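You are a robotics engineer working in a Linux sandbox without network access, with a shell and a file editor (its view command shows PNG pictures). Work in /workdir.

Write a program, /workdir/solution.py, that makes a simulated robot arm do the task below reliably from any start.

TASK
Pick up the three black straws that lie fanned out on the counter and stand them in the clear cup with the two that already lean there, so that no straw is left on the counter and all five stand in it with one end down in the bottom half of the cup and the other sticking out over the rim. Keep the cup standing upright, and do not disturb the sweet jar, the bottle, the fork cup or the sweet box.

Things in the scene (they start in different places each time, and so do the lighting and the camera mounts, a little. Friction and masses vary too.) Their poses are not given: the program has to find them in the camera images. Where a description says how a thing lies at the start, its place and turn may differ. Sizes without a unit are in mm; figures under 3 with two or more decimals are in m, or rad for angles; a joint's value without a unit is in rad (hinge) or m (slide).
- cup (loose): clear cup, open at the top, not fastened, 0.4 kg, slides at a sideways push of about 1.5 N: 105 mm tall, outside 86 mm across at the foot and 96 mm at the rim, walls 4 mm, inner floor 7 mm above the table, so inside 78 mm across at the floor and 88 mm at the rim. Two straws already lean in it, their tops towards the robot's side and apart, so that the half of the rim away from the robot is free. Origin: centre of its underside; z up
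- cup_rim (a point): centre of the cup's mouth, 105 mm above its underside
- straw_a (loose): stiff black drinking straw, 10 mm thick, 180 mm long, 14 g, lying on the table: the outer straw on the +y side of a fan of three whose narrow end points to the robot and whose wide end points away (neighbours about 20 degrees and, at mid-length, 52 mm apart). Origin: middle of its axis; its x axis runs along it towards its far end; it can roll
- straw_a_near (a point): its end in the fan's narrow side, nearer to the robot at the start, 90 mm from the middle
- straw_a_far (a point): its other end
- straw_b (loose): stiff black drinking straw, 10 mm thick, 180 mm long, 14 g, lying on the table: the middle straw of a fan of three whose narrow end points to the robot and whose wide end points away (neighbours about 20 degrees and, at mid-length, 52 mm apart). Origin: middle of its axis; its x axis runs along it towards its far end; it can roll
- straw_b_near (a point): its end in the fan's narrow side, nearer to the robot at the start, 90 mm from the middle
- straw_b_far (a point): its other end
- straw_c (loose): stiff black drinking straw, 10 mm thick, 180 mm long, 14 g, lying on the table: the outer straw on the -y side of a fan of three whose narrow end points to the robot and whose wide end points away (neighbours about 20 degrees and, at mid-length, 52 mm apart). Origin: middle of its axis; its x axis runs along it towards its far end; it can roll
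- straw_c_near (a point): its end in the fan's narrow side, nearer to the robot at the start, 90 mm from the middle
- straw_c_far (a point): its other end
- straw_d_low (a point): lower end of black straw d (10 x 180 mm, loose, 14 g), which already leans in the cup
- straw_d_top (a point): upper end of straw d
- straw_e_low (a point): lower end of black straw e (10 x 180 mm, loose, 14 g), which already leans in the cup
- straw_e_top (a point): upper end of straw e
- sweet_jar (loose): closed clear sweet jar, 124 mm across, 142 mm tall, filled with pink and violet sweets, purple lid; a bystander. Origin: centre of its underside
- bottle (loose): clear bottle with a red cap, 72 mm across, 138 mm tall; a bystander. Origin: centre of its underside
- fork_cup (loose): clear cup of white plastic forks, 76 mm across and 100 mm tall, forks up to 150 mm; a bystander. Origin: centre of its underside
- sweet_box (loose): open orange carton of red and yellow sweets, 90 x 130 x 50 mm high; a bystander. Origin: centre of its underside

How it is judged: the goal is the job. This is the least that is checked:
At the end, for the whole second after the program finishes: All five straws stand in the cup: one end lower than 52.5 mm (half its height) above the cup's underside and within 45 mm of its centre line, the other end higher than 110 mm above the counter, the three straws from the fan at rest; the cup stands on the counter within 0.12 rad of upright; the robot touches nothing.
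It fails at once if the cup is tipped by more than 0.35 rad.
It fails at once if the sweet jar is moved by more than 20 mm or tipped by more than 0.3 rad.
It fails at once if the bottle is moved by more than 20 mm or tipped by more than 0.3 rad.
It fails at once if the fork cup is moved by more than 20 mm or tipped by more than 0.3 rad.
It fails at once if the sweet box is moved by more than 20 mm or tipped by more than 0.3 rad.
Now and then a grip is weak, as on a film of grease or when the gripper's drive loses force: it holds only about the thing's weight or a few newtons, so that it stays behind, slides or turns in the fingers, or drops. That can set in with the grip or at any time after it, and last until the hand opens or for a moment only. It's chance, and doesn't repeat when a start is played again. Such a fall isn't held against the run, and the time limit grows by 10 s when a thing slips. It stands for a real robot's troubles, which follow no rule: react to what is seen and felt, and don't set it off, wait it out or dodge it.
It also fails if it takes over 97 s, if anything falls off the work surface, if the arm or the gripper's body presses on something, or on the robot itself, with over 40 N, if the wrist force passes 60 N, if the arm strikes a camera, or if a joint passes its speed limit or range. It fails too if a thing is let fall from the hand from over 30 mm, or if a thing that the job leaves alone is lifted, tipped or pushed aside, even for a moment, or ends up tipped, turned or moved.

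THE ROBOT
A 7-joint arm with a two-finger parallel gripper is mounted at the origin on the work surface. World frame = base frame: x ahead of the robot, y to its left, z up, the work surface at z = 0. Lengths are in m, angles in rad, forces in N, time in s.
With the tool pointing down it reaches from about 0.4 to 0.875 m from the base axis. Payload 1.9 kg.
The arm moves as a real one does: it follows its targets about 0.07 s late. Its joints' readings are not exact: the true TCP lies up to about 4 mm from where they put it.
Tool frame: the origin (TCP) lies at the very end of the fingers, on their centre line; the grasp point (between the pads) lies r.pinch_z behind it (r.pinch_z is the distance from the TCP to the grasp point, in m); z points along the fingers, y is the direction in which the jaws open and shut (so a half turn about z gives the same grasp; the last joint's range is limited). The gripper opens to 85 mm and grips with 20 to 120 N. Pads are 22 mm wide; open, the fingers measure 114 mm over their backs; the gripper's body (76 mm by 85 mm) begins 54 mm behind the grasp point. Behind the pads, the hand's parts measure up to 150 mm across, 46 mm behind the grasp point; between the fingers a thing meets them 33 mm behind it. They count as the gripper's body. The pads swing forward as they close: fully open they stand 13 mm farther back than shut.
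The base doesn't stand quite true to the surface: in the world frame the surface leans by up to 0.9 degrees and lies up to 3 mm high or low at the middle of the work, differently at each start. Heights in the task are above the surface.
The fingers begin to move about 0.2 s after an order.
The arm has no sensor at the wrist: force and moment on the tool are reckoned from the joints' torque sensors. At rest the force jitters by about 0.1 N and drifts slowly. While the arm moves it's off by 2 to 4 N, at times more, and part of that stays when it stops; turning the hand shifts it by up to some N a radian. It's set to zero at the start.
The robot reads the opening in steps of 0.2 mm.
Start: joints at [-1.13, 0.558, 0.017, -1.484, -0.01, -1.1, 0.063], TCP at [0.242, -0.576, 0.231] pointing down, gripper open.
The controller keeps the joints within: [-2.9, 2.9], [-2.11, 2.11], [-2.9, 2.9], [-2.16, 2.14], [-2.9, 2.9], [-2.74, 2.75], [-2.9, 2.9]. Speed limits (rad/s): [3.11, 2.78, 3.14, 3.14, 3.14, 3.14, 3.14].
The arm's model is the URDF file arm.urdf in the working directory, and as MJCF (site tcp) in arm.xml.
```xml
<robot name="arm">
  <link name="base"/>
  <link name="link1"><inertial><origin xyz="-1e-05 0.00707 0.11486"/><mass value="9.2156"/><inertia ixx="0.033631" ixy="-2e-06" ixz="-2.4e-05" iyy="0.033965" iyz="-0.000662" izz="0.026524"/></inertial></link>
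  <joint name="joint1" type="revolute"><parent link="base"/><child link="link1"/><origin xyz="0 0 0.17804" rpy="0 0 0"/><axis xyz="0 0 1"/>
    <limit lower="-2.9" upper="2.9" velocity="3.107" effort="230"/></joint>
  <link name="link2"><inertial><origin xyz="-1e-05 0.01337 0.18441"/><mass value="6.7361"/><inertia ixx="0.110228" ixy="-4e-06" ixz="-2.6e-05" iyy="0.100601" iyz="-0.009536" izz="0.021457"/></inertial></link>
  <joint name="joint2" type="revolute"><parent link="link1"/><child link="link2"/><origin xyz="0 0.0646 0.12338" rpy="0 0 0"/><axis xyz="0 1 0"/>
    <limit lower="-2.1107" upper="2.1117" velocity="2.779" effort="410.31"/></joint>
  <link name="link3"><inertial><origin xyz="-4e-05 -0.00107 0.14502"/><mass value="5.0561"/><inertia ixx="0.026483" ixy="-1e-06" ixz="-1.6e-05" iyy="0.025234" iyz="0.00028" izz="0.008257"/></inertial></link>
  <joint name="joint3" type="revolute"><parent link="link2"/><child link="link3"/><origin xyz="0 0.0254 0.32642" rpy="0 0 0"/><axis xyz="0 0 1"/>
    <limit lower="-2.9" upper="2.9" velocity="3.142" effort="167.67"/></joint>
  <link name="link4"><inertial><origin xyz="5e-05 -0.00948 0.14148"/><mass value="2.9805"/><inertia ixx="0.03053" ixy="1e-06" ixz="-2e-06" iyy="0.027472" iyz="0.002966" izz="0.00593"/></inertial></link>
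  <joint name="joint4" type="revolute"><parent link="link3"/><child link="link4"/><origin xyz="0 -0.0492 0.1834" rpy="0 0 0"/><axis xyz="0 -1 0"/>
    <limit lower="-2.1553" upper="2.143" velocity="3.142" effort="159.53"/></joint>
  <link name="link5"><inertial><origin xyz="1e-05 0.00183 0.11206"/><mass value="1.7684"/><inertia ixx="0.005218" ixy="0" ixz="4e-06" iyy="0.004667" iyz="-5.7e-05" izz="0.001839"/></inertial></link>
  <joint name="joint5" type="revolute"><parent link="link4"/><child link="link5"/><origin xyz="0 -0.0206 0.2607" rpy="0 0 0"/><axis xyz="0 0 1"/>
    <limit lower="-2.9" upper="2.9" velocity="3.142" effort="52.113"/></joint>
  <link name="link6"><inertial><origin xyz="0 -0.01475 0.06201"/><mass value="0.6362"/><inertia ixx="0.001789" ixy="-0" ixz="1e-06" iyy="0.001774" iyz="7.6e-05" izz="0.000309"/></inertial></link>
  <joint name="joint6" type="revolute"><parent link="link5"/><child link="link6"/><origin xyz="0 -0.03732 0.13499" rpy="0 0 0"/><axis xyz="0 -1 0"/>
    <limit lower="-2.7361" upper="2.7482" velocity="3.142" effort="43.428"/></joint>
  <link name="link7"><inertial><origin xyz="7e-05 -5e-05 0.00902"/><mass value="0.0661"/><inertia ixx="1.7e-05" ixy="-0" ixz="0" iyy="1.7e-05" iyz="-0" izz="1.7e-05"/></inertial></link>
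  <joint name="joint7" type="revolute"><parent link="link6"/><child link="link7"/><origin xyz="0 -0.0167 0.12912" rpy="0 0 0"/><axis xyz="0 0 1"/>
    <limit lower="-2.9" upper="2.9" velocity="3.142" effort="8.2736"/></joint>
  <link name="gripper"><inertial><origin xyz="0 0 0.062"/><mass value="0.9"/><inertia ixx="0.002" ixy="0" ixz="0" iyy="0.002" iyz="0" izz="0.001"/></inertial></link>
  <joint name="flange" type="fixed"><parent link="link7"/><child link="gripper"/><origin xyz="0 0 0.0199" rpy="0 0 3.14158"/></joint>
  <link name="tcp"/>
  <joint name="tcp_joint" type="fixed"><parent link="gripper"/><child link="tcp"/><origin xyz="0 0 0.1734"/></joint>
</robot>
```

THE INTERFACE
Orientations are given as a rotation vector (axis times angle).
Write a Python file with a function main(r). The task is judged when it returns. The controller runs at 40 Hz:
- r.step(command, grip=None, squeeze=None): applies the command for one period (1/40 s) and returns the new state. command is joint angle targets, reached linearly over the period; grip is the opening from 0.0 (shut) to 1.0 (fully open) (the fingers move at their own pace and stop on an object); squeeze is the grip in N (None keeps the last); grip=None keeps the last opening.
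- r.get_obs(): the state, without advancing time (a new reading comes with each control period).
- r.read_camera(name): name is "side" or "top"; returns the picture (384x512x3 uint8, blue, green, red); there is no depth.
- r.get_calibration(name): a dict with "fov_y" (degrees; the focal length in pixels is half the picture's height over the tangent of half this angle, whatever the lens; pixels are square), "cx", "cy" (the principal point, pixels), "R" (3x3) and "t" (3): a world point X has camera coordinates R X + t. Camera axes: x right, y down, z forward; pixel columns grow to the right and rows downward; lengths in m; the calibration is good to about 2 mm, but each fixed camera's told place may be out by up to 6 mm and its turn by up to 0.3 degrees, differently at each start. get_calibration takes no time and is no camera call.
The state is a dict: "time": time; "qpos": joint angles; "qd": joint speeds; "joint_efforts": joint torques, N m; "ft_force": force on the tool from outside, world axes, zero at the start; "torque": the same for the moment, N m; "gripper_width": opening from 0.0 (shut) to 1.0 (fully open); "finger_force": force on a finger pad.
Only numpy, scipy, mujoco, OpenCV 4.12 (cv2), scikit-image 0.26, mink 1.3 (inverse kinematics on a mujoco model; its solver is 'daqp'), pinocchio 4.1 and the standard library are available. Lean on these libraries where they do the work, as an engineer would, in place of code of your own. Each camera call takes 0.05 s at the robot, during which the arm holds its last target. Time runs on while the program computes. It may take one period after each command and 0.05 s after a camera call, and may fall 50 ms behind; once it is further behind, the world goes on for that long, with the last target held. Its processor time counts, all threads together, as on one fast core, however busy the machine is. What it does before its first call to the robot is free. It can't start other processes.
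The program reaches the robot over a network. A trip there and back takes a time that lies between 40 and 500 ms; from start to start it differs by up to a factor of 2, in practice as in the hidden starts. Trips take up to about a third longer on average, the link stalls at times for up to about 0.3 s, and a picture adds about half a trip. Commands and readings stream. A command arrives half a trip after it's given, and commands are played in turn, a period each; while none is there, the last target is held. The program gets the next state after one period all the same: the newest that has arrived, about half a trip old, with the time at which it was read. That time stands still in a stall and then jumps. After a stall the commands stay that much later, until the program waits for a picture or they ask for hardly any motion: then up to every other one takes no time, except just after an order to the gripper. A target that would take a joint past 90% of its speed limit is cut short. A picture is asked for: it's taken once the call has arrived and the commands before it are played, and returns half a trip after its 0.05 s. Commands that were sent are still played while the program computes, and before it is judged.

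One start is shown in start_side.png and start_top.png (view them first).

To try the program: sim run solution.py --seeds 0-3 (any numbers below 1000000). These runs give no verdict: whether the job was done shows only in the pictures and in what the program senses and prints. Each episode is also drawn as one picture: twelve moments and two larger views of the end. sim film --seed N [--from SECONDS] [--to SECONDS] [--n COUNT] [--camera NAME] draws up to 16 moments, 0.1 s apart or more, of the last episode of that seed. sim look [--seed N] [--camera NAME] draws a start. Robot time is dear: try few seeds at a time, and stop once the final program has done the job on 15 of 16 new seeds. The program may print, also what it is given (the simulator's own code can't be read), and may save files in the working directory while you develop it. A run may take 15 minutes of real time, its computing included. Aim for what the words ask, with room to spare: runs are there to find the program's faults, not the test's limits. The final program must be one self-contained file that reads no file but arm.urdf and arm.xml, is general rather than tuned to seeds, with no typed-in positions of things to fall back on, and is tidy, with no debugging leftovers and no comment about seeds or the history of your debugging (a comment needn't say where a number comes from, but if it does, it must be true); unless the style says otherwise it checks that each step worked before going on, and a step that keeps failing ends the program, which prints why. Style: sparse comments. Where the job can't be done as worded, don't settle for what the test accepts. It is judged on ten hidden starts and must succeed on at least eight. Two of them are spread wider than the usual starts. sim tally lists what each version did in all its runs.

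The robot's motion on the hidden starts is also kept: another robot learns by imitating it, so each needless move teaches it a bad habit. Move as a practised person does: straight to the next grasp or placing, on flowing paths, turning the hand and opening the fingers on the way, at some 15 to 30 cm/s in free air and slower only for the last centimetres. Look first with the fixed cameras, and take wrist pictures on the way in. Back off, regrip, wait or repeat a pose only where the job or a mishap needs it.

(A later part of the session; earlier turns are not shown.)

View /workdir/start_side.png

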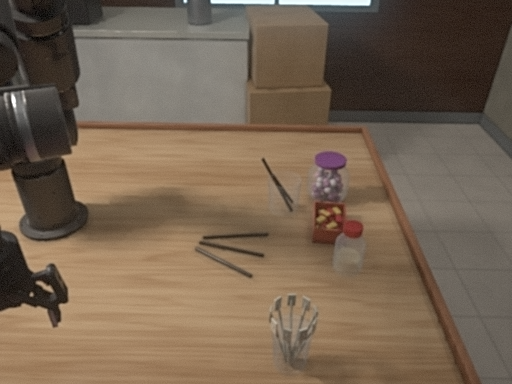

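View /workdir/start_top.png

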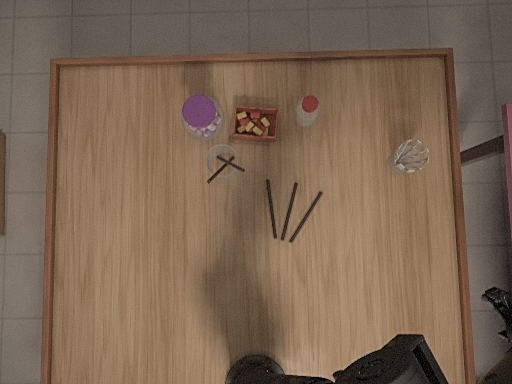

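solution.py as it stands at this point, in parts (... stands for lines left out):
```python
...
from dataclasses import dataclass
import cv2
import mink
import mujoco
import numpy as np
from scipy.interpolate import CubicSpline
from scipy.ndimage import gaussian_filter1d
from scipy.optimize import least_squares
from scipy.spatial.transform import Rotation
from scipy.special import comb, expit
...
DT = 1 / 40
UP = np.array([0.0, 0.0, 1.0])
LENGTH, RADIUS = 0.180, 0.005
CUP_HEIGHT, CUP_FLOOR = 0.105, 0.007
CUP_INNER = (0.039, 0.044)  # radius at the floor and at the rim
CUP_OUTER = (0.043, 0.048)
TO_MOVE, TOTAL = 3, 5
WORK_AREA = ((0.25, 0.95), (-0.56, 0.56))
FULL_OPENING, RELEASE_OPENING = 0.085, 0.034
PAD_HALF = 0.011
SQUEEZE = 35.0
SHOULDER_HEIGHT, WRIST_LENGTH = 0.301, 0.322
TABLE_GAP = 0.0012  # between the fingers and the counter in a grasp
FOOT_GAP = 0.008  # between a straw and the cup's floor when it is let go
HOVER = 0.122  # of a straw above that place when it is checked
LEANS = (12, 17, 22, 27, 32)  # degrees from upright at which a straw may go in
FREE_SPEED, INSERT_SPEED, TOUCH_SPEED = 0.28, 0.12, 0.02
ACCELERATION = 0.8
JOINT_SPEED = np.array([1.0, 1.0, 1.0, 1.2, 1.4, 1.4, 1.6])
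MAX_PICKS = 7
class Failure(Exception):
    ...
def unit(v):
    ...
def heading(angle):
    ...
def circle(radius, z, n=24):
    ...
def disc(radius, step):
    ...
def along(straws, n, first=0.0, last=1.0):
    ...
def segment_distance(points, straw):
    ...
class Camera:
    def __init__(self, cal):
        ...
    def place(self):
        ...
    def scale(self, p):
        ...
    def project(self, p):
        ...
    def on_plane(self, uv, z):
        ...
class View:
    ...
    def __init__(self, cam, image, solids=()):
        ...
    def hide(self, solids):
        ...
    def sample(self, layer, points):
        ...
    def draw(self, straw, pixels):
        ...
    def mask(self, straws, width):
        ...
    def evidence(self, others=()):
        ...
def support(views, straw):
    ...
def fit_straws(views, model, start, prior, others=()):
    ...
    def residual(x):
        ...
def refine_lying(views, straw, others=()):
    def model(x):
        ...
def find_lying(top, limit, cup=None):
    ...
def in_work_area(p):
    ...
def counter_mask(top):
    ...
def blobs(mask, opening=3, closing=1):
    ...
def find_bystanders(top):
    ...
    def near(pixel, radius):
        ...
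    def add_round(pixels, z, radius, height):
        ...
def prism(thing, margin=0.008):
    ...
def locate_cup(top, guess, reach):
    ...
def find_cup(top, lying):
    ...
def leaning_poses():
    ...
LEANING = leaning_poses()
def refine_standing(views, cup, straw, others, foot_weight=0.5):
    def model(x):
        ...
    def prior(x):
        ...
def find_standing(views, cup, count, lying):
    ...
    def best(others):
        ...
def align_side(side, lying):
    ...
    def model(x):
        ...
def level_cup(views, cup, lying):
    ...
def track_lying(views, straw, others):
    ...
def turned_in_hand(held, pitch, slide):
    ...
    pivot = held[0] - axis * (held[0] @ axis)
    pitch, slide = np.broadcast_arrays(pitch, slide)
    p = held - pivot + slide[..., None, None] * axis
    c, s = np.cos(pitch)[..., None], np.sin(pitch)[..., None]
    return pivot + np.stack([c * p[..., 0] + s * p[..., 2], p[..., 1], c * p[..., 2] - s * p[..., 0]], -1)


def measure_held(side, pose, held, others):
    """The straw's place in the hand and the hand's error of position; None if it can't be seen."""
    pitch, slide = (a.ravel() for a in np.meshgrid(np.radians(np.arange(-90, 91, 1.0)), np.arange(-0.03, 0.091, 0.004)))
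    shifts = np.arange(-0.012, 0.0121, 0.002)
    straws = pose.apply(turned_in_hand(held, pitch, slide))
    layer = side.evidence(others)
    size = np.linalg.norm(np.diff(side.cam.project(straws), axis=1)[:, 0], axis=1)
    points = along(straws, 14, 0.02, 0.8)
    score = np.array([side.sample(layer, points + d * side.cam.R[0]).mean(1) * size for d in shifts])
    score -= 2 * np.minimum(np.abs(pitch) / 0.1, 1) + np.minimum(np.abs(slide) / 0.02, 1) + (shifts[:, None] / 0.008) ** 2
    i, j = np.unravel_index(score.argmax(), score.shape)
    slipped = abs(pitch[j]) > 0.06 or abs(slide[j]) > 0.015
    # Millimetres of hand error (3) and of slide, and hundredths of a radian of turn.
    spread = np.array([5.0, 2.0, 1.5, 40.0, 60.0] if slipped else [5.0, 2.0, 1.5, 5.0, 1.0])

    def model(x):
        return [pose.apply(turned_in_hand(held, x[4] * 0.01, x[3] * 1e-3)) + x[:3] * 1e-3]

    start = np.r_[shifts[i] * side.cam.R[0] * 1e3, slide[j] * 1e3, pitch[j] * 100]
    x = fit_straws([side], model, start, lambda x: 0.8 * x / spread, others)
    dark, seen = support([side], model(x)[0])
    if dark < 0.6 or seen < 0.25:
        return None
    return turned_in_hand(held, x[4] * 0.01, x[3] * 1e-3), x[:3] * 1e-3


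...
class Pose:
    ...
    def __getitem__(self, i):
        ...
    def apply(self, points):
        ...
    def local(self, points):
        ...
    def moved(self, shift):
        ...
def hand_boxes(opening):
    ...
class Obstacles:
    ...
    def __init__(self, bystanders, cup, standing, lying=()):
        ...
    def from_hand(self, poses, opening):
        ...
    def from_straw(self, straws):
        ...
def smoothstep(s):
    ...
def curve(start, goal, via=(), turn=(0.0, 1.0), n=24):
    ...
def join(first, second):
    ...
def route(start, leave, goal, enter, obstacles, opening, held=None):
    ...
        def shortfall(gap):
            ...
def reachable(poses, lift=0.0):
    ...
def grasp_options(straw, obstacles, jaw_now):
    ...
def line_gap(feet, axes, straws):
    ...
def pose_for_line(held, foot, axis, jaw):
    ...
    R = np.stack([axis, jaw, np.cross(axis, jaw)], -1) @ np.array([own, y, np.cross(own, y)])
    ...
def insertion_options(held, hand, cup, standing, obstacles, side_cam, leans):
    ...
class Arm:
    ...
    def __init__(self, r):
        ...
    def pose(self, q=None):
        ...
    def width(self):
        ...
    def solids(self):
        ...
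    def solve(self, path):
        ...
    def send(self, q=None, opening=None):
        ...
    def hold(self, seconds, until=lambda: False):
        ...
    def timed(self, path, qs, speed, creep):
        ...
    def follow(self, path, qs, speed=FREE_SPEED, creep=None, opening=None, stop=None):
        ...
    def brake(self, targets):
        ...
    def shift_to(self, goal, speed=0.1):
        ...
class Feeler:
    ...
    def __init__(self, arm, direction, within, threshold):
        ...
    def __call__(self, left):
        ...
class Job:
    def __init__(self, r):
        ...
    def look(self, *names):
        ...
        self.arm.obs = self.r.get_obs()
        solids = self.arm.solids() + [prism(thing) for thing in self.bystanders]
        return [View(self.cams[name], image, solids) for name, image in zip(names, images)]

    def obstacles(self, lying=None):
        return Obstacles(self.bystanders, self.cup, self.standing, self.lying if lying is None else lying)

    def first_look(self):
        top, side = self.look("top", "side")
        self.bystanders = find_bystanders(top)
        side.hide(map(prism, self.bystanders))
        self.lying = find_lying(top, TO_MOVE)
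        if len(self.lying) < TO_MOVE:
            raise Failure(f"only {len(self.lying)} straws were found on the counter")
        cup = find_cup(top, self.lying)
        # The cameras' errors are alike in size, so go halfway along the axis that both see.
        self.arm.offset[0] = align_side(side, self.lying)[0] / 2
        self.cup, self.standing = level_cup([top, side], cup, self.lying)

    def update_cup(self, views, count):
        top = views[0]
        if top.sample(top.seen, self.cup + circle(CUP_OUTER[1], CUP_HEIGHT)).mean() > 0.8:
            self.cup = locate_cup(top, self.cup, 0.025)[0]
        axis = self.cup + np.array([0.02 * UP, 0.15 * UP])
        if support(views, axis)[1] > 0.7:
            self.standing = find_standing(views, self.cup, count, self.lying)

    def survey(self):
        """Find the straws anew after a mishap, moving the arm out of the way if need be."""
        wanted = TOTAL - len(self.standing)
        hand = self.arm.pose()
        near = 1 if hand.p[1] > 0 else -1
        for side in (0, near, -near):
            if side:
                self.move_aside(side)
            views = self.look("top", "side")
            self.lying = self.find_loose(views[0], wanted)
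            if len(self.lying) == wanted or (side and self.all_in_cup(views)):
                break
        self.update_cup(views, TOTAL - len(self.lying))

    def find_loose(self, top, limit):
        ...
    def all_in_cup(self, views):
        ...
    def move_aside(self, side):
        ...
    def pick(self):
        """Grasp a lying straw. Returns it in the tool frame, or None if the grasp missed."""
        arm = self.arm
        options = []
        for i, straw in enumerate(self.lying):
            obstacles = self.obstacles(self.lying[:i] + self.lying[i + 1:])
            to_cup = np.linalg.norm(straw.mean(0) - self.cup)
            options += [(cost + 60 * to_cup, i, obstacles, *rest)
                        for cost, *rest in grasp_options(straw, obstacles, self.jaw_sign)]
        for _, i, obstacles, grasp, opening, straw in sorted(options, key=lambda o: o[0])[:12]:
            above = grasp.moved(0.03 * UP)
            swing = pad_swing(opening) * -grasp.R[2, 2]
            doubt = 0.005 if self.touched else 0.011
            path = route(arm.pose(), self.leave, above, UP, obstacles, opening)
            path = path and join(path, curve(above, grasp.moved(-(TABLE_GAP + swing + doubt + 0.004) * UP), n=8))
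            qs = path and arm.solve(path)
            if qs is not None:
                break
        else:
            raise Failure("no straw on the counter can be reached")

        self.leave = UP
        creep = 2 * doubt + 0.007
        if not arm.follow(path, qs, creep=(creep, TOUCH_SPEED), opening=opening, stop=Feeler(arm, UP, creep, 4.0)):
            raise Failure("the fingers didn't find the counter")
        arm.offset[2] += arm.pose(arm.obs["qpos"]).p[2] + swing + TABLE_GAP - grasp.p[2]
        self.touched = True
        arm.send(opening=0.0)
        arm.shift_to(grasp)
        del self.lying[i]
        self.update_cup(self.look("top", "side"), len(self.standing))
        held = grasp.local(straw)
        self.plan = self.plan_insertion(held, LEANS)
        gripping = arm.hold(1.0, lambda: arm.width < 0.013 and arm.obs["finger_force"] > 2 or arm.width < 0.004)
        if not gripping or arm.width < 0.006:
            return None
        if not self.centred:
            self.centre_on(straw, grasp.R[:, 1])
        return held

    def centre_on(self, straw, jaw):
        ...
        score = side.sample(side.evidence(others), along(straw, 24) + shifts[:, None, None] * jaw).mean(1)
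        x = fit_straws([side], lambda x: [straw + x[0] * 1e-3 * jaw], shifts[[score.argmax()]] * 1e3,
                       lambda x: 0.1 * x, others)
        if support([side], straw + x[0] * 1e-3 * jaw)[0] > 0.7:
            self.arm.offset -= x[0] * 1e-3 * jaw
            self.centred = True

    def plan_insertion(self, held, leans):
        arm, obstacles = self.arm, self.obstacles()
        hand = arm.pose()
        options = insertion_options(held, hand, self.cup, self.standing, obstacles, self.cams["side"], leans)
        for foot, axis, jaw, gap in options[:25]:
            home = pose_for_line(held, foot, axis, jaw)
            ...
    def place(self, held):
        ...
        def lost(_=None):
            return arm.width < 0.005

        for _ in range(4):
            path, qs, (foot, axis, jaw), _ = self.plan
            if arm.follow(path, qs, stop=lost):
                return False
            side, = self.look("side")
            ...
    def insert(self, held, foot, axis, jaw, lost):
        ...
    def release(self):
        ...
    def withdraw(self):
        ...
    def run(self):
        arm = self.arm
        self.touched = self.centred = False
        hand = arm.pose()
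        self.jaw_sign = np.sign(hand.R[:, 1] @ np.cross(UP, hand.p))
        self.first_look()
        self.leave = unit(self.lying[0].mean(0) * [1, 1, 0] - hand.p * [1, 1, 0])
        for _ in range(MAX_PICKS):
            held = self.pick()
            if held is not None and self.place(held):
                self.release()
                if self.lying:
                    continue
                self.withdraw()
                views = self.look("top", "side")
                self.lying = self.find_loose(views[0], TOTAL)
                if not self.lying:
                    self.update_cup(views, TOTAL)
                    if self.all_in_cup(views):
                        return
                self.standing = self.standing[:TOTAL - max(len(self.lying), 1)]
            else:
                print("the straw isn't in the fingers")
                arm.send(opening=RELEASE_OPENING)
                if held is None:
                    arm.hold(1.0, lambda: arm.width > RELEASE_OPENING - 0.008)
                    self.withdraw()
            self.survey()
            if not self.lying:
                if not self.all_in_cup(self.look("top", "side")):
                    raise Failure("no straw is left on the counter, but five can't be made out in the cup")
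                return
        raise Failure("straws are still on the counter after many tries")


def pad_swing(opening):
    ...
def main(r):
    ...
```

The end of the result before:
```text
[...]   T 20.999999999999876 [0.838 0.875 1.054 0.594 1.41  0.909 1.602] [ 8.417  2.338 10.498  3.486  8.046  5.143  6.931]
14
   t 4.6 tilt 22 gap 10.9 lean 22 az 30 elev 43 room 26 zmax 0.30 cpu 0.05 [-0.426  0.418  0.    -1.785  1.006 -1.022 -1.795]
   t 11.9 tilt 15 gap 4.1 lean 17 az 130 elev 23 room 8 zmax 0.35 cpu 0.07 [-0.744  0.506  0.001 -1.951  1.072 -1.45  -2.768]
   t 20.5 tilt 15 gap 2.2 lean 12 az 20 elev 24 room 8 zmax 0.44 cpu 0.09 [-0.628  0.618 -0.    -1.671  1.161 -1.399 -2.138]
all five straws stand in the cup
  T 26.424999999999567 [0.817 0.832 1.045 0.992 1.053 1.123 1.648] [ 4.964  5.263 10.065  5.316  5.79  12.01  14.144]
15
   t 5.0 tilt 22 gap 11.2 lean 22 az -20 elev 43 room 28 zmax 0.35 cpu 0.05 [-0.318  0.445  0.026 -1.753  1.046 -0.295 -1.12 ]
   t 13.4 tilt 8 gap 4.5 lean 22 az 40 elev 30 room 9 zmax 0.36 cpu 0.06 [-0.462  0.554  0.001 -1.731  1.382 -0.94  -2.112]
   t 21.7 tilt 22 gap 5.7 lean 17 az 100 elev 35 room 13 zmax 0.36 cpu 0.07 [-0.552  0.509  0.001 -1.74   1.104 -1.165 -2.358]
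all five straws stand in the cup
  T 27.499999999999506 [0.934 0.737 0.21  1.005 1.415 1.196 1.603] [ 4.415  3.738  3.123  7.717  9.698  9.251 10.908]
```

```bash
cd /workdir; cat > hooks.py <<'E'

import pickle as _pk, os as _os
np.set_printoptions(precision=1,suppress=True,linewidth=200)
_L={'obs':[],'looks':[],'ev':[]}
_J=[]
def _t(): return '%.1f'%_J[0].arm.obs['time']
def _wrap(cls,name,after):
    f=getattr(cls,name) if cls else globals()[name]
    def g(*a,**k):
        o=f(*a,**k); after(o,*a); return o
    if cls: setattr(cls,name,g)
    else: globals()[name]=g
def _snap(j,extra=()):
    if _L['looks']: _L['looks'][-1].update(cup=j.cup,standing=list(j.standing),lying=list(j.lying),extra=list(extra))
_wrap(Arm,'send',lambda o,a,*r:_L['obs'].append((a.obs,a.q,a.offset.copy())))
_wrap(Job,'look',lambda o,j,*n:_L['looks'].append(dict(t=j.arm.obs['time'],n=n,views=[(v.image,v.seen,v.cam.R,v.cam.t,v.cam.f,v.cam.c) for v in o])))
_wrap(Job,'first_look',lambda o,j:(_snap(j),_L.update(by=j.bystanders),print(_t(),'cup',j.cup*1e3,'fan',np.mean(j.lying,(0,1))*1e3,'off',j.arm.offset*1e3)))
_wrap(Job,'update_cup',lambda o,j,v,c:(_snap(j),print(_t(),'cup',j.cup*1e3,'sup',' '.join('%.2f/%.1f'%support(v,s) for s in j.standing))))
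_wrap(Job,'centre_on',lambda o,j,s,*a:(_snap(j,[s]),print(_t(),'centre',j.centred,j.arm.offset*1e3)))
_wrap(Job,'pick',lambda o,j:print(_t(),'picked',o is not None,'w %.1f'%(j.arm.width*1e3),'z %.1f'%(j.arm.offset[2]*1e3)))
_wrap(Job,'release',lambda o,j:_snap(j))
_wrap(Job,'survey',lambda o,j,*a:(_snap(j),print(_t(),'SURVEY',len(j.lying),np.round(np.array(j.lying)*1e3).tolist())))
_wrap(Job,'insert',lambda o,j,*a:print(_t(),'inserted',o))
def _pl(o,j,held,*a):
    foot,ax,jaw=o[2][:3]; h=pose_for_line(held,foot,ax,jaw)
    print(_t(),'plan tilt %.0f gap %.1f lean %.0f az %.0f elev %.0f room %.0f'%(np.degrees(np.arcsin(-unit(held[1]-held[0])[2])),o[3]*1e3,np.degrees(np.arccos(ax[2])),np.degrees(np.arctan2(ax[1],ax[0])),np.degrees(np.arcsin(-h.R[2,2])),j.obstacles().from_hand(h,.034)*1e3),(foot-j.cup)[:2]*1e3)
_wrap(Job,'plan_insertion',_pl)
def _mh(o,side,pose,held,*a):
    _snap(_J[0],[pose.apply(held)]+([pose.apply(o[0])+o[1]] if o else []))
    print(_t(),'held',o and ('err',o[1]*1e3,'tip',(o[0][0]-held[0])*1e3))
_wrap(None,'measure_held',_mh)
_wrap(Job,'__init__',lambda o,j,r:_J.append(j))
_main=main
def main(r):
    try: _main(r)
    finally:
        _os.makedirs('logs',exist_ok=True)
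        for l in _L['looks']: l['views']=[(v[0].clip(0,255).astype(np.uint8),v[1].astype(np.uint8))+v[2:] for v in l['views']]
        n='logs/%d.pkl'%int(abs(r.get_calibration('top')['t'][0])*1e7); _pk.dump(_L,open(n,'wb')); print(n)
E
cat > go.sh <<'E'
#!/bin/bash
cat solution.py hooks.py > dev.py
for s in "$@"; do ( sim run dev.py --seeds $s > out_$s.txt 2>&1; f=$(grep -o 'logs/[0-9]*.pkl' out_$s.txt); [ -n "$f" ] && mv $f logs/s$s.pkl ) ; cat out_$s.txt; done
E
chmod +x go.sh
cat > show.py <<'E'
import pickle,sys
from solution import *
L=pickle.load(open('logs/s%s.pkl'%sys.argv[1],'rb')); tiles=[]; k=3
for l in L['looks']:
    for n,(im,seen,R,t,f,c) in zip(l['n'],l['views']):
        cam=Camera.__new__(Camera); cam.R,cam.t,cam.f,cam.c=R,t,f,c
        im=cv2.resize(im,None,fx=k,fy=k,interpolation=cv2.INTER_CUBIC)
        cs,_=cv2.findContours(cv2.resize(seen,None,fx=k,fy=k),cv2.RETR_LIST,cv2.CHAIN_APPROX_SIMPLE); cv2.drawContours(im,cs,-1,(255,120,0),1)
        P=lambda p:np.round((cam.project(p)+.5)*k-.5).astype(np.int32)
        cup=l.get('cup',cup if tiles else None)
        for s in l.get('standing',[])+l.get('lying',[]): cv2.polylines(im,[P(s)],False,(0,255,0),1)
        for s,col in zip(l.get('extra',[]),((0,0,255),(0,255,255))): cv2.polylines(im,[P(s)],False,col,1)
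        for p in P(cup+circle(.048,.105)): cv2.circle(im,tuple(p.tolist()),1,(0,0,255),-1)
        u,w=P(cup+(.14 if n=='side' else .08)*UP); im=cv2.copyMakeBorder(im,200,200,200,200,0)
        im=im[w:w+400,u+35:u+365].copy(); cv2.putText(im,'%.1f %s'%(l['t'],n),(5,15),0,.5,(255,255,255)); tiles.append(im)
while len(tiles)%6: tiles.append(tiles[0]*0)
cv2.imwrite('z.png',np.vstack([np.hstack(tiles[i:i+6]) for i in range(0,len(tiles),6)]))
E
./go.sh 0; python3 show.py 0
```

```text
seed 0: ran (35.18 s, 1.15 s of it while the program computed)
  peaks (forces smoothed over 0.04 s; joint_speed as a share of its limit): {'wrist_N': 47.84, 'joint_speed': 0.5}
  printed:
    0.3 cup [ 628.2 -119.8   -4.2] fan [490.2 217.5   5. ] off [-4.4  0.   0. ]
    5.3 cup [ 626.4 -117.7   -4.2] sup 0.96/2.0 0.99/2.0
    5.3 plan tilt 22 gap 11.2 lean 17 az -50 elev 39 room 22 [ 9. 21.]
    5.4 centre True [-7.2 -5.6  3.9]
    5.4 picked True w 8.3 z 3.9
    8.3 held None
    10.0 inserted True
    14.1 cup [ 626.4 -116.3   -4.2] sup 0.98/2.0 0.99/2.0 0.99/2.0
    14.1 plan tilt 22 gap 8.7 lean 12 az -40 elev 33 room 12 [15. 18.]
    14.1 picked True w 8.3 z 4.4
    17.1 held None
    18.7 inserted True
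    22.9 cup [ 626.1 -124.9   -4.2] sup 0.98/2.0 0.97/2.0 0.97/2.0 0.98/2.0
    22.9 plan tilt 22 gap 9.8 lean 12 az 90 elev 31 room 11 [-24.  -3.]
    22.9 picked True w 8.3 z 5.0
    the straw isn't in the fingers
    24.0 cup [ 626.1 -117.4   -4.2] sup 0.96/2.0 0.99/2.0 0.99/2.0 0.96/2.0
    24.0 SURVEY 1 [[[412.0, 250.0, 5.0], [587.0, 293.0, 5.0]]]
    26.3 cup [ 626.8 -124.9   -4.2] sup 0.97/2.0 0.99/2.0 0.96/2.0 0.98/2.0
    26.3 plan tilt 22 gap 9.8 lean 12 az 90 elev 31 room 12 [-24.  -3.]
    26.3 picked True w 8.3 z 5.2
    29.8 held ('err', array([ 2.4,  0.1, -0.2]), 'tip', array([-1.1,  0. ,  3.3]))
    31.4 inserted True
    33.5 cup [ 627.5 -117.4   -4.2] sup 1.00/2.0 0.99/2.0 0.98/2.0 0.99/2.0 0.99/2.0
    all five straws stand in the cup
    logs/399470.pkl
seed 0 drawn, picture: /workdir/pics/film_11_0.png
1 run
```

View /workdir/pics/film_11_0.png

View /workdir/z.png

```bash
cd /workdir; cat > tr.py <<'E'
import pickle,sys
from solution import *
np.set_printoptions(precision=1,suppress=True,linewidth=200)
L=pickle.load(open('logs/s%s.pkl'%sys.argv[1],'rb'))
m=mujoco.MjModel.from_xml_path('arm.xml'); d=mujoco.MjData(m)
def fk(q): d.qpos[:]=q; mujoco.mj_kinematics(m,d); return d.site_xpos[0]*1e3
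a=list(map(float,sys.argv[2:]))
for t0,t1,k in zip(a[::3],a[1::3],a[2::3]):
  for o,q,off in [x for x in L['obs'] if t0<=x[0]['time']<=t1][::int(k)]:
    print('%.3f'%o['time'],'cmd',fk(q),'act',fk(o['qpos']),'F',o['ft_force'],'w %.1f f %.1f'%(o['gripper_width']*85,o['finger_force']))
  print()
E
python3 tr.py 0 3.9 5.9 2 13 14.2 2 22.9 24 2 8.3 10.6 3; sim tally
```

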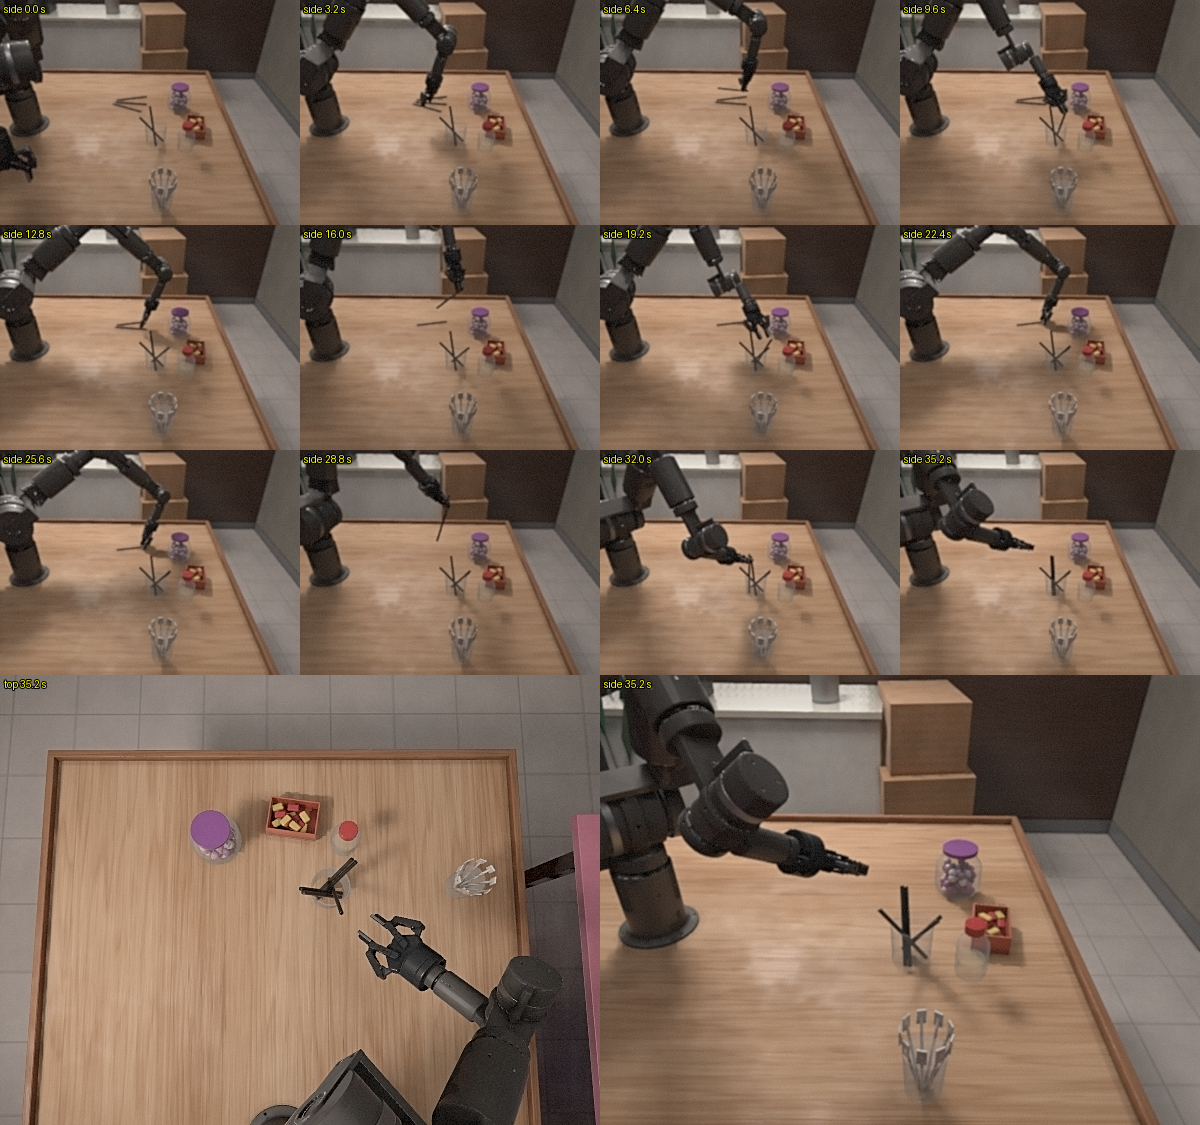

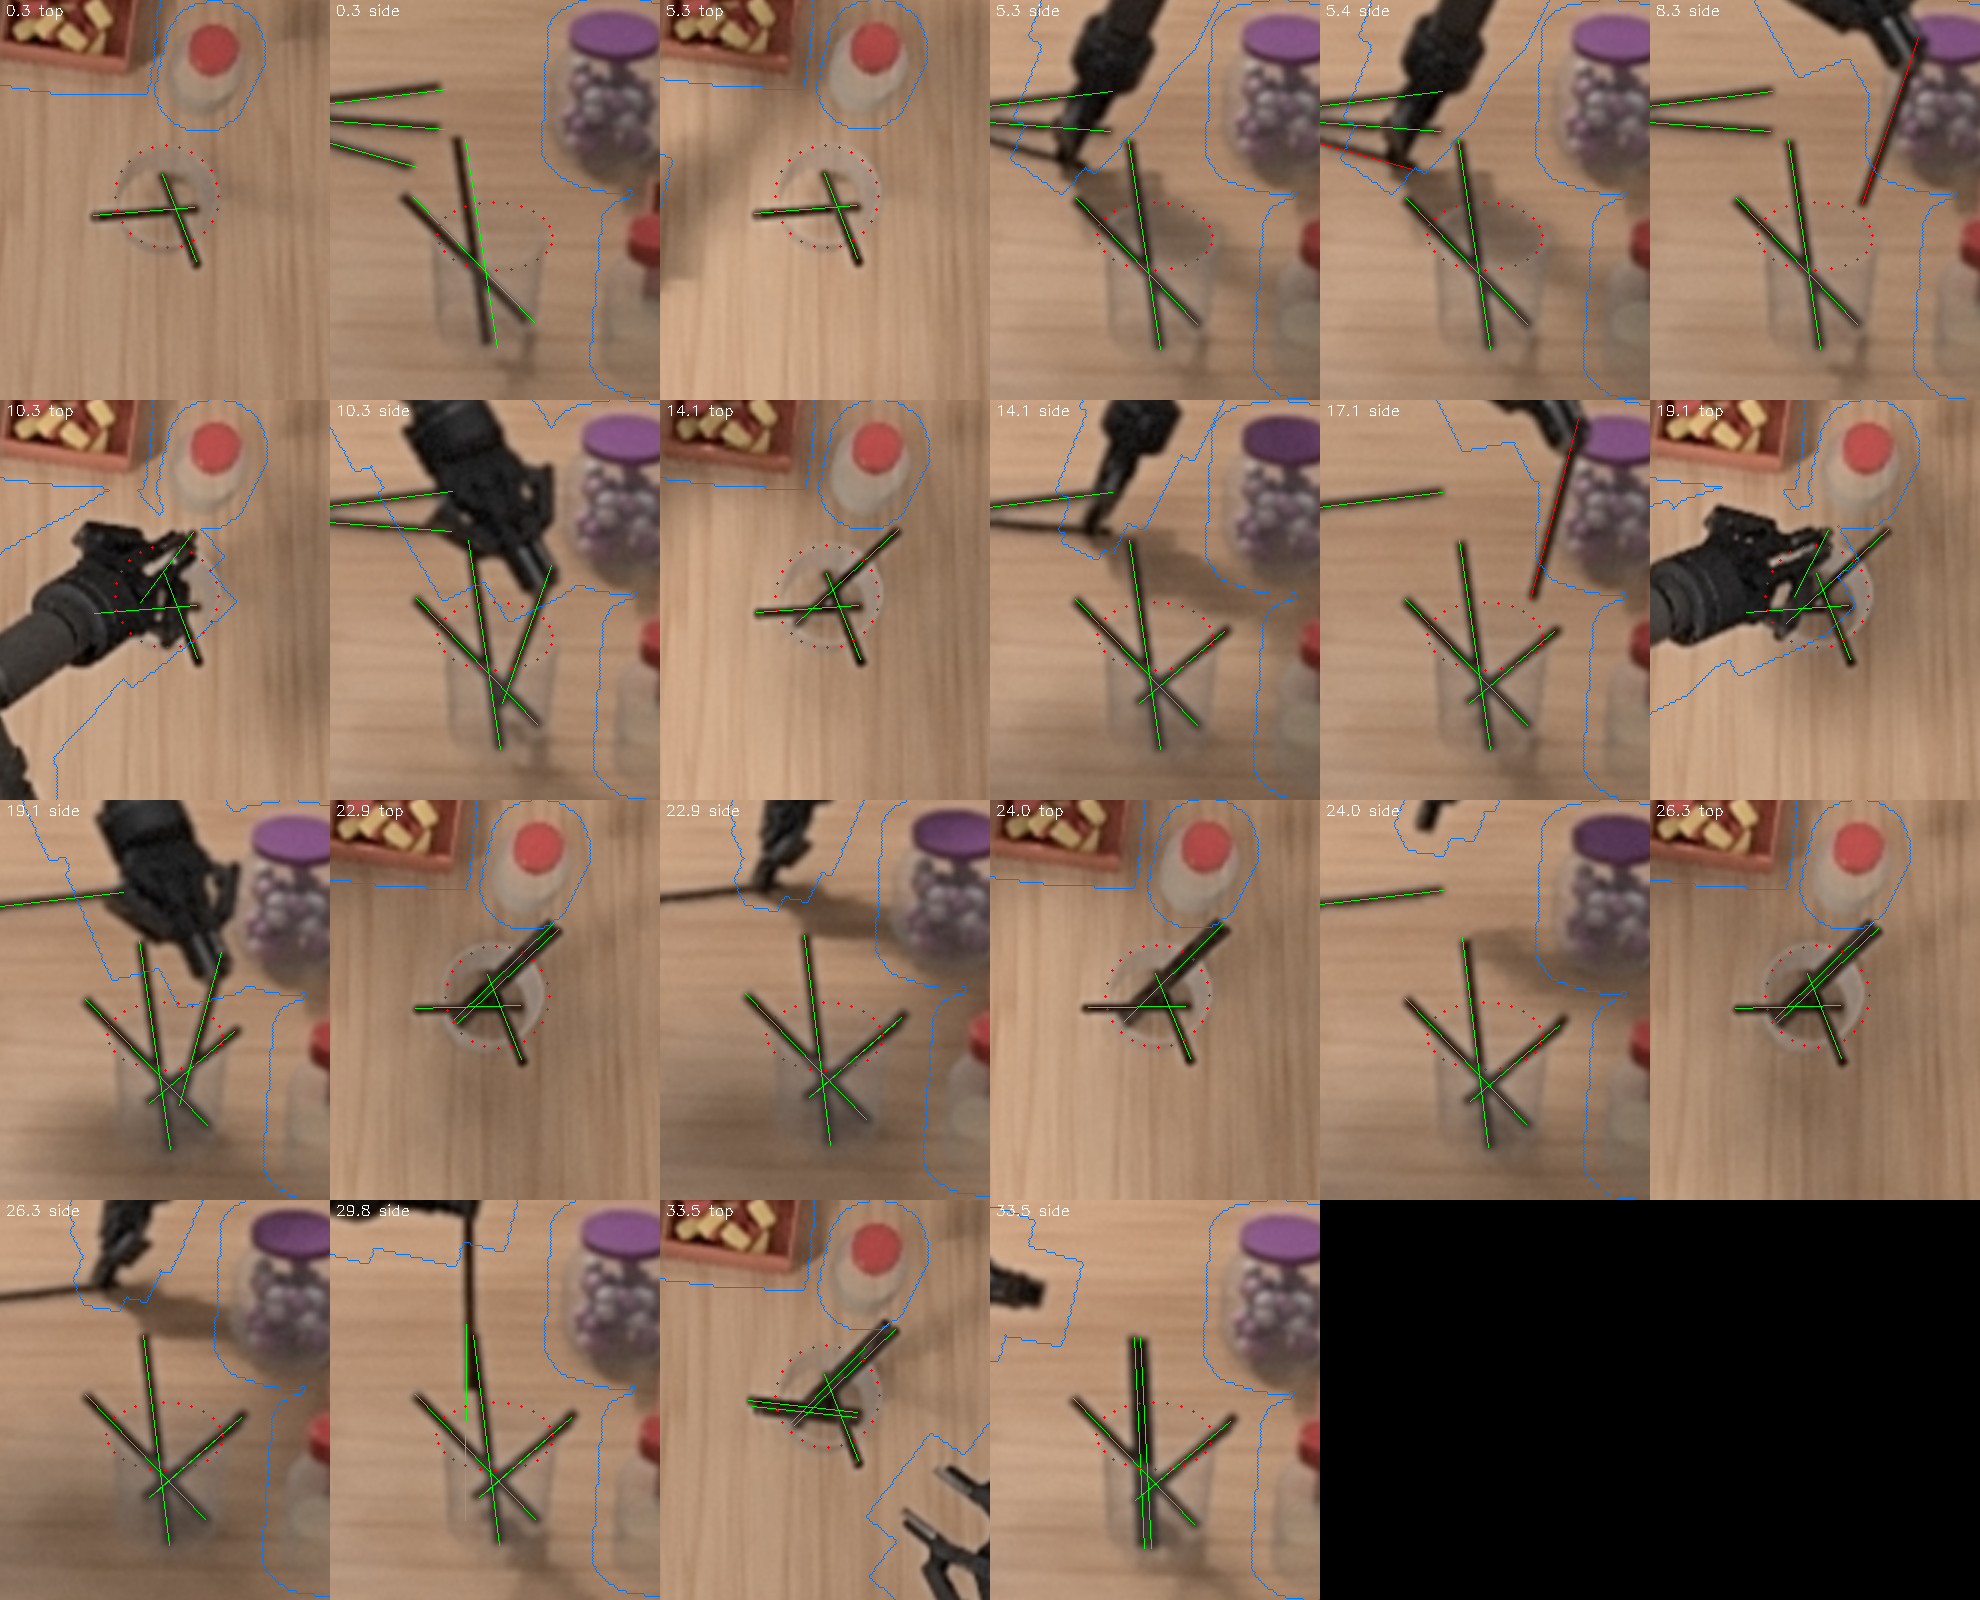

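```text
3.900 cmd [527.  140.6  16.3] act [522.7 140.8  20.1] F [-4.8 -0.7  1. ] w 50.0 f 0.0
3.950 cmd [527.  140.6  15.3] act [523.6 141.   18.1] F [-5.6 -0.5  1.4] w 50.0 f 0.0
4.000 cmd [527.  140.6  14.3] act [524.6 141.2  17.2] F [-5.5  0.3  2. ] w 50.0 f 0.0
4.050 cmd [527.  140.6  13.3] act [525.5 141.4  16.7] F [-5.2  0.5  1.6] w 50.0 f 0.0
4.100 cmd [527.  140.6  12.3] act [526.2 141.6  16.3] F [-5.  -0.2  1.8] w 50.0 f 0.0
4.150 cmd [527.  140.6  11.3] act [526.6 141.6  15.5] F [-4.7  0.3  2.1] w 50.0 f 0.0
4.200 cmd [527.  140.6  10.3] act [526.8 141.7  14.4] F [-4.9  0.1  2. ] w 50.0 f 0.0
4.250 cmd [527.  140.6   9.3] act [526.8 141.7  13.1] F [-3.6 -0.8  2.2] w 50.0 f 0.0
4.300 cmd [527.  140.6   8.3] act [526.7 141.7  11.7] F [-4.  -0.6  0.7] w 50.0 f 0.0
4.350 cmd [527.  140.6   7.3] act [526.6 141.7  10.4] F [-5.4 -1.2  0.3] w 50.0 f 0.0
4.400 cmd [527.  140.6   6.3] act [526.6 141.7   9.2] F [-5.4 -0.8  0.8] w 50.0 f 0.0
4.450 cmd [527.  140.6   5.3] act [526.6 141.7   8.1] F [-4.5 -0.8  1.2] w 50.0 f 0.0
4.500 cmd [527.  140.6   4.3] act [526.6 141.7   7. ] F [-4.5 -1.   2.3] w 50.0 f 0.0
4.550 cmd [527.  140.6   3.3] act [526.6 141.7   5.9] F [-4.7 -0.4  2.3] w 50.0 f 0.0
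4.600 cmd [527.  140.6   2.3] act [526.7 141.5   5. ] F [-5.1  0.7  8.1] w 50.0 f 3.2
4.650 cmd [527.  140.6   2.3] act [526.7 141.5   4.6] F [-7.9  0.4 25.5] w 50.0 f 11.9
4.700 cmd [527.  140.6   2.6] act [526.8 141.5   4.3] F [-11.1   0.3  38.8] w 50.0 f 18.4
4.750 cmd [527.  140.6   3.7] act [526.8 141.5   4.3] F [-12.3  -0.1  42.1] w 50.0 f 20.0
4.800 cmd [527.  140.6   6. ] act [526.8 141.5   4.3] F [-12.3  -0.2  41.8] w 50.0 f 20.0
4.850 cmd [527.  140.6   8.1] act [526.8 141.5   4.3] F [-12.3  -0.1  41.6] w 50.0 f 19.9
4.900 cmd [527.  140.6   9. ] act [527.2 141.9   4.7] F [-3.4 11.5 51.6] w 46.9 f 24.8
4.950 cmd [527.  140.6   9.2] act [528.2 141.7   5.8] F [-3.3 -1.9 38.4] w 39.8 f 18.6
5.450 cmd [527.  140.6   9.3] act [529.5 141.8   7.6] F [-0.7  4.4 33.9] w 8.3 f 38.9
5.500 cmd [527.  140.6   9.6] act [529.5 141.8   7.6] F [-0.7  4.3 33.7] w 8.3 f 38.9
5.550 cmd [527.1 140.5  10.9] act [529.5 141.8   7.6] F [-0.6  4.3 33.9] w 8.3 f 38.9
5.600 cmd [527.2 140.3  13.6] act [529.5 141.8   7.6] F [-0.7  4.2 33.7] w 8.3 f 38.9
5.650 cmd [527.4 139.8  18.1] act [529.5 141.8   7.8] F [-1.3  3.  23. ] w 8.3 f 35.8
5.700 cmd [528.  138.8  24.4] act [529.3 141.7   8.3] F [-4.  -1.3  1.3] w 8.0 f 34.1
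5.750 cmd [529.  137.   32.4] act [528.6 141.8  10.3] F [-4.2 -0.2  1. ] w 8.0 f 34.0
5.800 cmd [530.5 134.3  42.1] act [527.2 141.9  14.6] F [-5.4  0.3 -0.2] w 8.0 f 34.0
5.850 cmd [532.5 130.6  53.3] act [526.  141.1  21.5] F [-5.2  1.1 -0.3] w 8.0 f 34.0
5.900 cmd [534.9 126.2  65.8] act [526.5 138.4  30.8] F [-6.5 -1.4  1.1] w 8.0 f 34.0

13.008 cmd [550.7 201.3  11.6] act [549.  200.1  14.5] F [-5.5 -1.7  1.9] w 50.0 f 0.0
13.058 cmd [550.7 201.3  10.6] act [549.1 200.3  13.4] F [-5.5 -1.8  1.9] w 50.0 f 0.0
13.108 cmd [550.7 201.3   9.6] act [549.2 200.5  12.7] F [-6.  -1.5  2.1] w 50.0 f 0.0
13.158 cmd [550.7 201.3   8.6] act [549.4 200.7  12.1] F [-5.9 -1.5  2.1] w 50.0 f 0.0
13.208 cmd [550.7 201.3   7.6] act [549.4 200.8  11.2] F [-6.1 -2.2  1.9] w 50.0 f 0.0
13.258 cmd [550.7 201.3   6.6] act [549.4 200.8  10.1] F [-6.9 -2.6  1.2] w 50.0 f 0.0
13.308 cmd [550.7 201.3   5.6] act [549.5 200.9   8.9] F [-7.3 -2.7  1.6] w 50.0 f 0.0
13.358 cmd [550.7 201.3   4.6] act [550.1 201.2   7.8] F [-7.  -2.   2.4] w 50.0 f 0.0
13.408 cmd [550.7 201.3   3.6] act [550.3 201.3   6.6] F [-7.6 -1.1  2.2] w 50.0 f 0.0
13.458 cmd [550.7 201.3   2.6] act [550.4 201.3   5.5] F [-7.3 -1.3  9.5] w 50.0 f 4.1
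13.508 cmd [550.7 201.3   2.6] act [550.4 201.4   5.1] F [-10.2  -2.9  27.8] w 50.0 f 12.9
13.558 cmd [550.7 201.3   2.9] act [550.5 201.4   4.9] F [-13.1  -4.2  38.2] w 50.0 f 18.1
13.608 cmd [550.7 201.3   4. ] act [550.5 201.4   4.9] F [-13.8  -4.8  40.1] w 50.0 f 19.0
13.658 cmd [550.7 201.3   6.3] act [550.5 201.4   4.9] F [-13.7  -5.   40.1] w 50.0 f 19.1
13.708 cmd [550.7 201.3   8.5] act [550.5 201.4   4.9] F [-13.9  -3.   39.4] w 50.0 f 18.8
13.758 cmd [550.7 201.3   9.5] act [550.8 202.1   5.3] F [-6.  11.6 49. ] w 46.9 f 24.3
13.808 cmd [550.7 201.3   9.7] act [551.6 202.9   6.4] F [-5.7  3.5 36.7] w 39.6 f 16.8

23.017 cmd [552.4 279.4  10.4] act [552.8 281.6   8.9] F [-7.1 -4.6 28.8] w 9.1 f 26.7
23.067 cmd [552.4 279.4  10.8] act [552.8 281.6   8.9] F [-7.3 -4.7 27.9] w 9.8 f 16.2
23.117 cmd [552.4 279.3  12.1] act [552.8 281.6   8.8] F [-7.2 -5.  27.7] w 9.9 f 14.3
23.167 cmd [552.4 279.1  14.8] act [552.8 281.6   8.8] F [-7.2 -4.8 27.6] w 9.9 f 14.1
23.217 cmd [552.5 278.6  19.3] act [552.7 281.5   8.9] F [-6.3 -4.1 23.7] w 9.9 f 11.4
23.267 cmd [552.6 277.5  25.8] act [552.7 281.6   9.4] F [-8.  -4.3  4.4] w 9.9 f 1.8
23.317 cmd [552.8 275.6  34. ] act [552.8 281.7  11.1] F [-6.4 -3.5  0.6] w 9.9 f 0.1
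23.367 cmd [553.2 272.8  43.9] act [552.  281.1  15.3] F [-8.  -3.3  0.4] w 9.8 f 0.0
23.417 cmd [553.7 269.1  55.3] act [551.8 280.   22.5] F [-7.4 -3.2  0.8] w 7.2 f 0.0
23.467 cmd [554.3 264.6  67.8] act [552.4 278.6  32.4] F [-8.1 -3.7  0.3] w 0.8 f 0.0
23.517 cmd [554.8 260.2  79. ] act [554.2 276.8  44.3] F [-6.9 -3.5  1.6] w 0.0 f 0.0
23.567 cmd [555.3 256.5  87.7] act [556.  273.1  57. ] F [-7.5 -4.6  0.4] w 0.0 f 0.0
23.617 cmd [555.7 253.7  94.1] act [557.4 268.3  70. ] F [-7.9 -3.6  0.7] w 0.0 f 0.0
23.667 cmd [555.9 251.9  98.2] act [558.  263.4  82.5] F [-7.8 -3.7  2.2] w 0.0 f 0.0
23.717 cmd [556.  251.1  99.9] act [558.  259.3  93.1] F [-7.7 -4.6  2.2] w 0.0 f 0.0

8.375 cmd [ 683.3 -159.1  282.1] act [ 683.8 -163.2  286.8] F [-1.1 -2.2 -4.3] w 8.0 f 34.0
8.450 cmd [ 683.  -159.3  281.6] act [ 683.6 -162.3  285.9] F [-0.8 -1.4 -3.8] w 8.0 f 34.0
8.525 cmd [ 681.6 -160.3  278.9] act [ 683.4 -161.7  284.7] F [-0.5 -1.9 -4.4] w 8.0 f 34.1
8.600 cmd [ 679.3 -161.3  272.9] act [ 683.1 -161.   283.2] F [-0.2 -2.5 -4.4] w 8.0 f 34.1
8.675 cmd [ 677.1 -160.5  264.5] act [ 682.  -160.   279.7] F [-0.2 -1.6 -3.6] w 8.0 f 34.1
8.750 cmd [ 675.3 -158.6  255.9] act [ 679.7 -159.6  273.1] F [-0.2 -1.  -4.5] w 8.0 f 34.1
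8.825 cmd [ 673.7 -156.6  247.3] act [ 677.4 -158.7  264.4] F [-0.9 -1.4 -4.6] w 8.0 f 34.1
8.900 cmd [ 672.  -154.5  238.7] act [ 675.6 -156.9  254.9] F [-0.9 -2.5 -4.6] w 8.0 f 34.1
8.975 cmd [ 670.3 -152.5  230.1] act [ 673.9 -155.1  245.4] F [ 0.1 -2.5 -3.9] w 8.0 f 34.1
9.050 cmd [ 668.6 -150.5  221.5] act [ 672.2 -153.1  236.1] F [-1.4 -1.4 -5.2] w 8.0 f 34.1
9.125 cmd [ 666.9 -148.5  212.9] act [ 670.3 -152.   227.5] F [-0.8 -1.1 -3.7] w 8.0 f 34.1
9.200 cmd [ 665.2 -146.5  204.3] act [ 668.4 -150.8  218.9] F [-0.6 -1.9 -3.9] w 8.0 f 34.1
9.275 cmd [ 663.5 -144.5  195.7] act [ 666.3 -149.8  210.4] F [-0.8 -1.7 -3.3] w 8.0 f 34.1
9.350 cmd [ 661.9 -142.4  187.1] act [ 664.6 -147.6  201.7] F [ 0.5 -1.2 -5. ] w 8.0 f 34.1
9.425 cmd [ 660.4 -140.7  179.6] act [ 663.3 -144.5  192.8] F [-2.1 -2.8 -4. ] w 8.0 f 34.1
9.500 cmd [ 659.4 -139.6  174.8] act [ 662.8 -139.5  183.8] F [-0.2 -0.2 -5.3] w 8.0 f 34.1
9.575 cmd [ 658.8 -138.9  171.7] act [ 661.2 -138.5  176.9] F [-1.7 -1.1 -3.9] w 8.0 f 34.1
9.650 cmd [ 658.2 -138.2  168.8] act [ 659.7 -138.3  171.9] F [-1.3 -2.7 -4.3] w 8.0 f 34.1
9.725 cmd [ 657.7 -137.5  166. ] act [ 659.  -138.   169.5] F [-0.2 -2.5 -4.5] w 8.0 f 34.1
9.800 cmd [ 657.1 -136.8  163.1] act [ 658.6 -137.5  167.8] F [-0.3 -2.  -3.7] w 8.0 f 34.1
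9.875 cmd [ 656.7 -136.3  160.8] act [ 658.  -136.9  165.6] F [-0.7 -1.9 -3.5] w 8.0 f 34.1
9.950 cmd [ 656.6 -136.1  160.2] act [ 657.2 -136.4  162.8] F [-0.7 -2.3 -3.8] w 8.0 f 34.1
10.025 cmd [ 656.6 -136.1  160.1] act [ 656.4 -136.1  160.2] F [-1.9 -1.3 -5.3] w 8.0 f 34.1
10.458 cmd [ 656.5 -136.1  160.2] act [ 656.2 -135.8  159.2] F [-0.3 -0.9 -3.6] w 33.5 f 0.0
10.533 cmd [ 656.1 -135.5  161.5] act [ 656.2 -135.8  159.2] F [-0.3 -0.8 -3.7] w 34.0 f 0.0

version 1, probe.py: 2 runs, on seeds 0-1; peak wrist force 0 N, highest fall 0 mm, largest shift of a thing to be left alone 0 mm
version 2, probe.py: 8 runs, on seeds 5,7-11,14-15; peak wrist force 0 N, highest fall 0 mm, largest shift of a thing to be left alone 0 mm
version 3, dev.py: 1 runs, on seeds 0; peak wrist force 48 N, highest fall 1 mm, largest shift of a thing to be left alone 0 mm
The program as it stands hasn't run.
```

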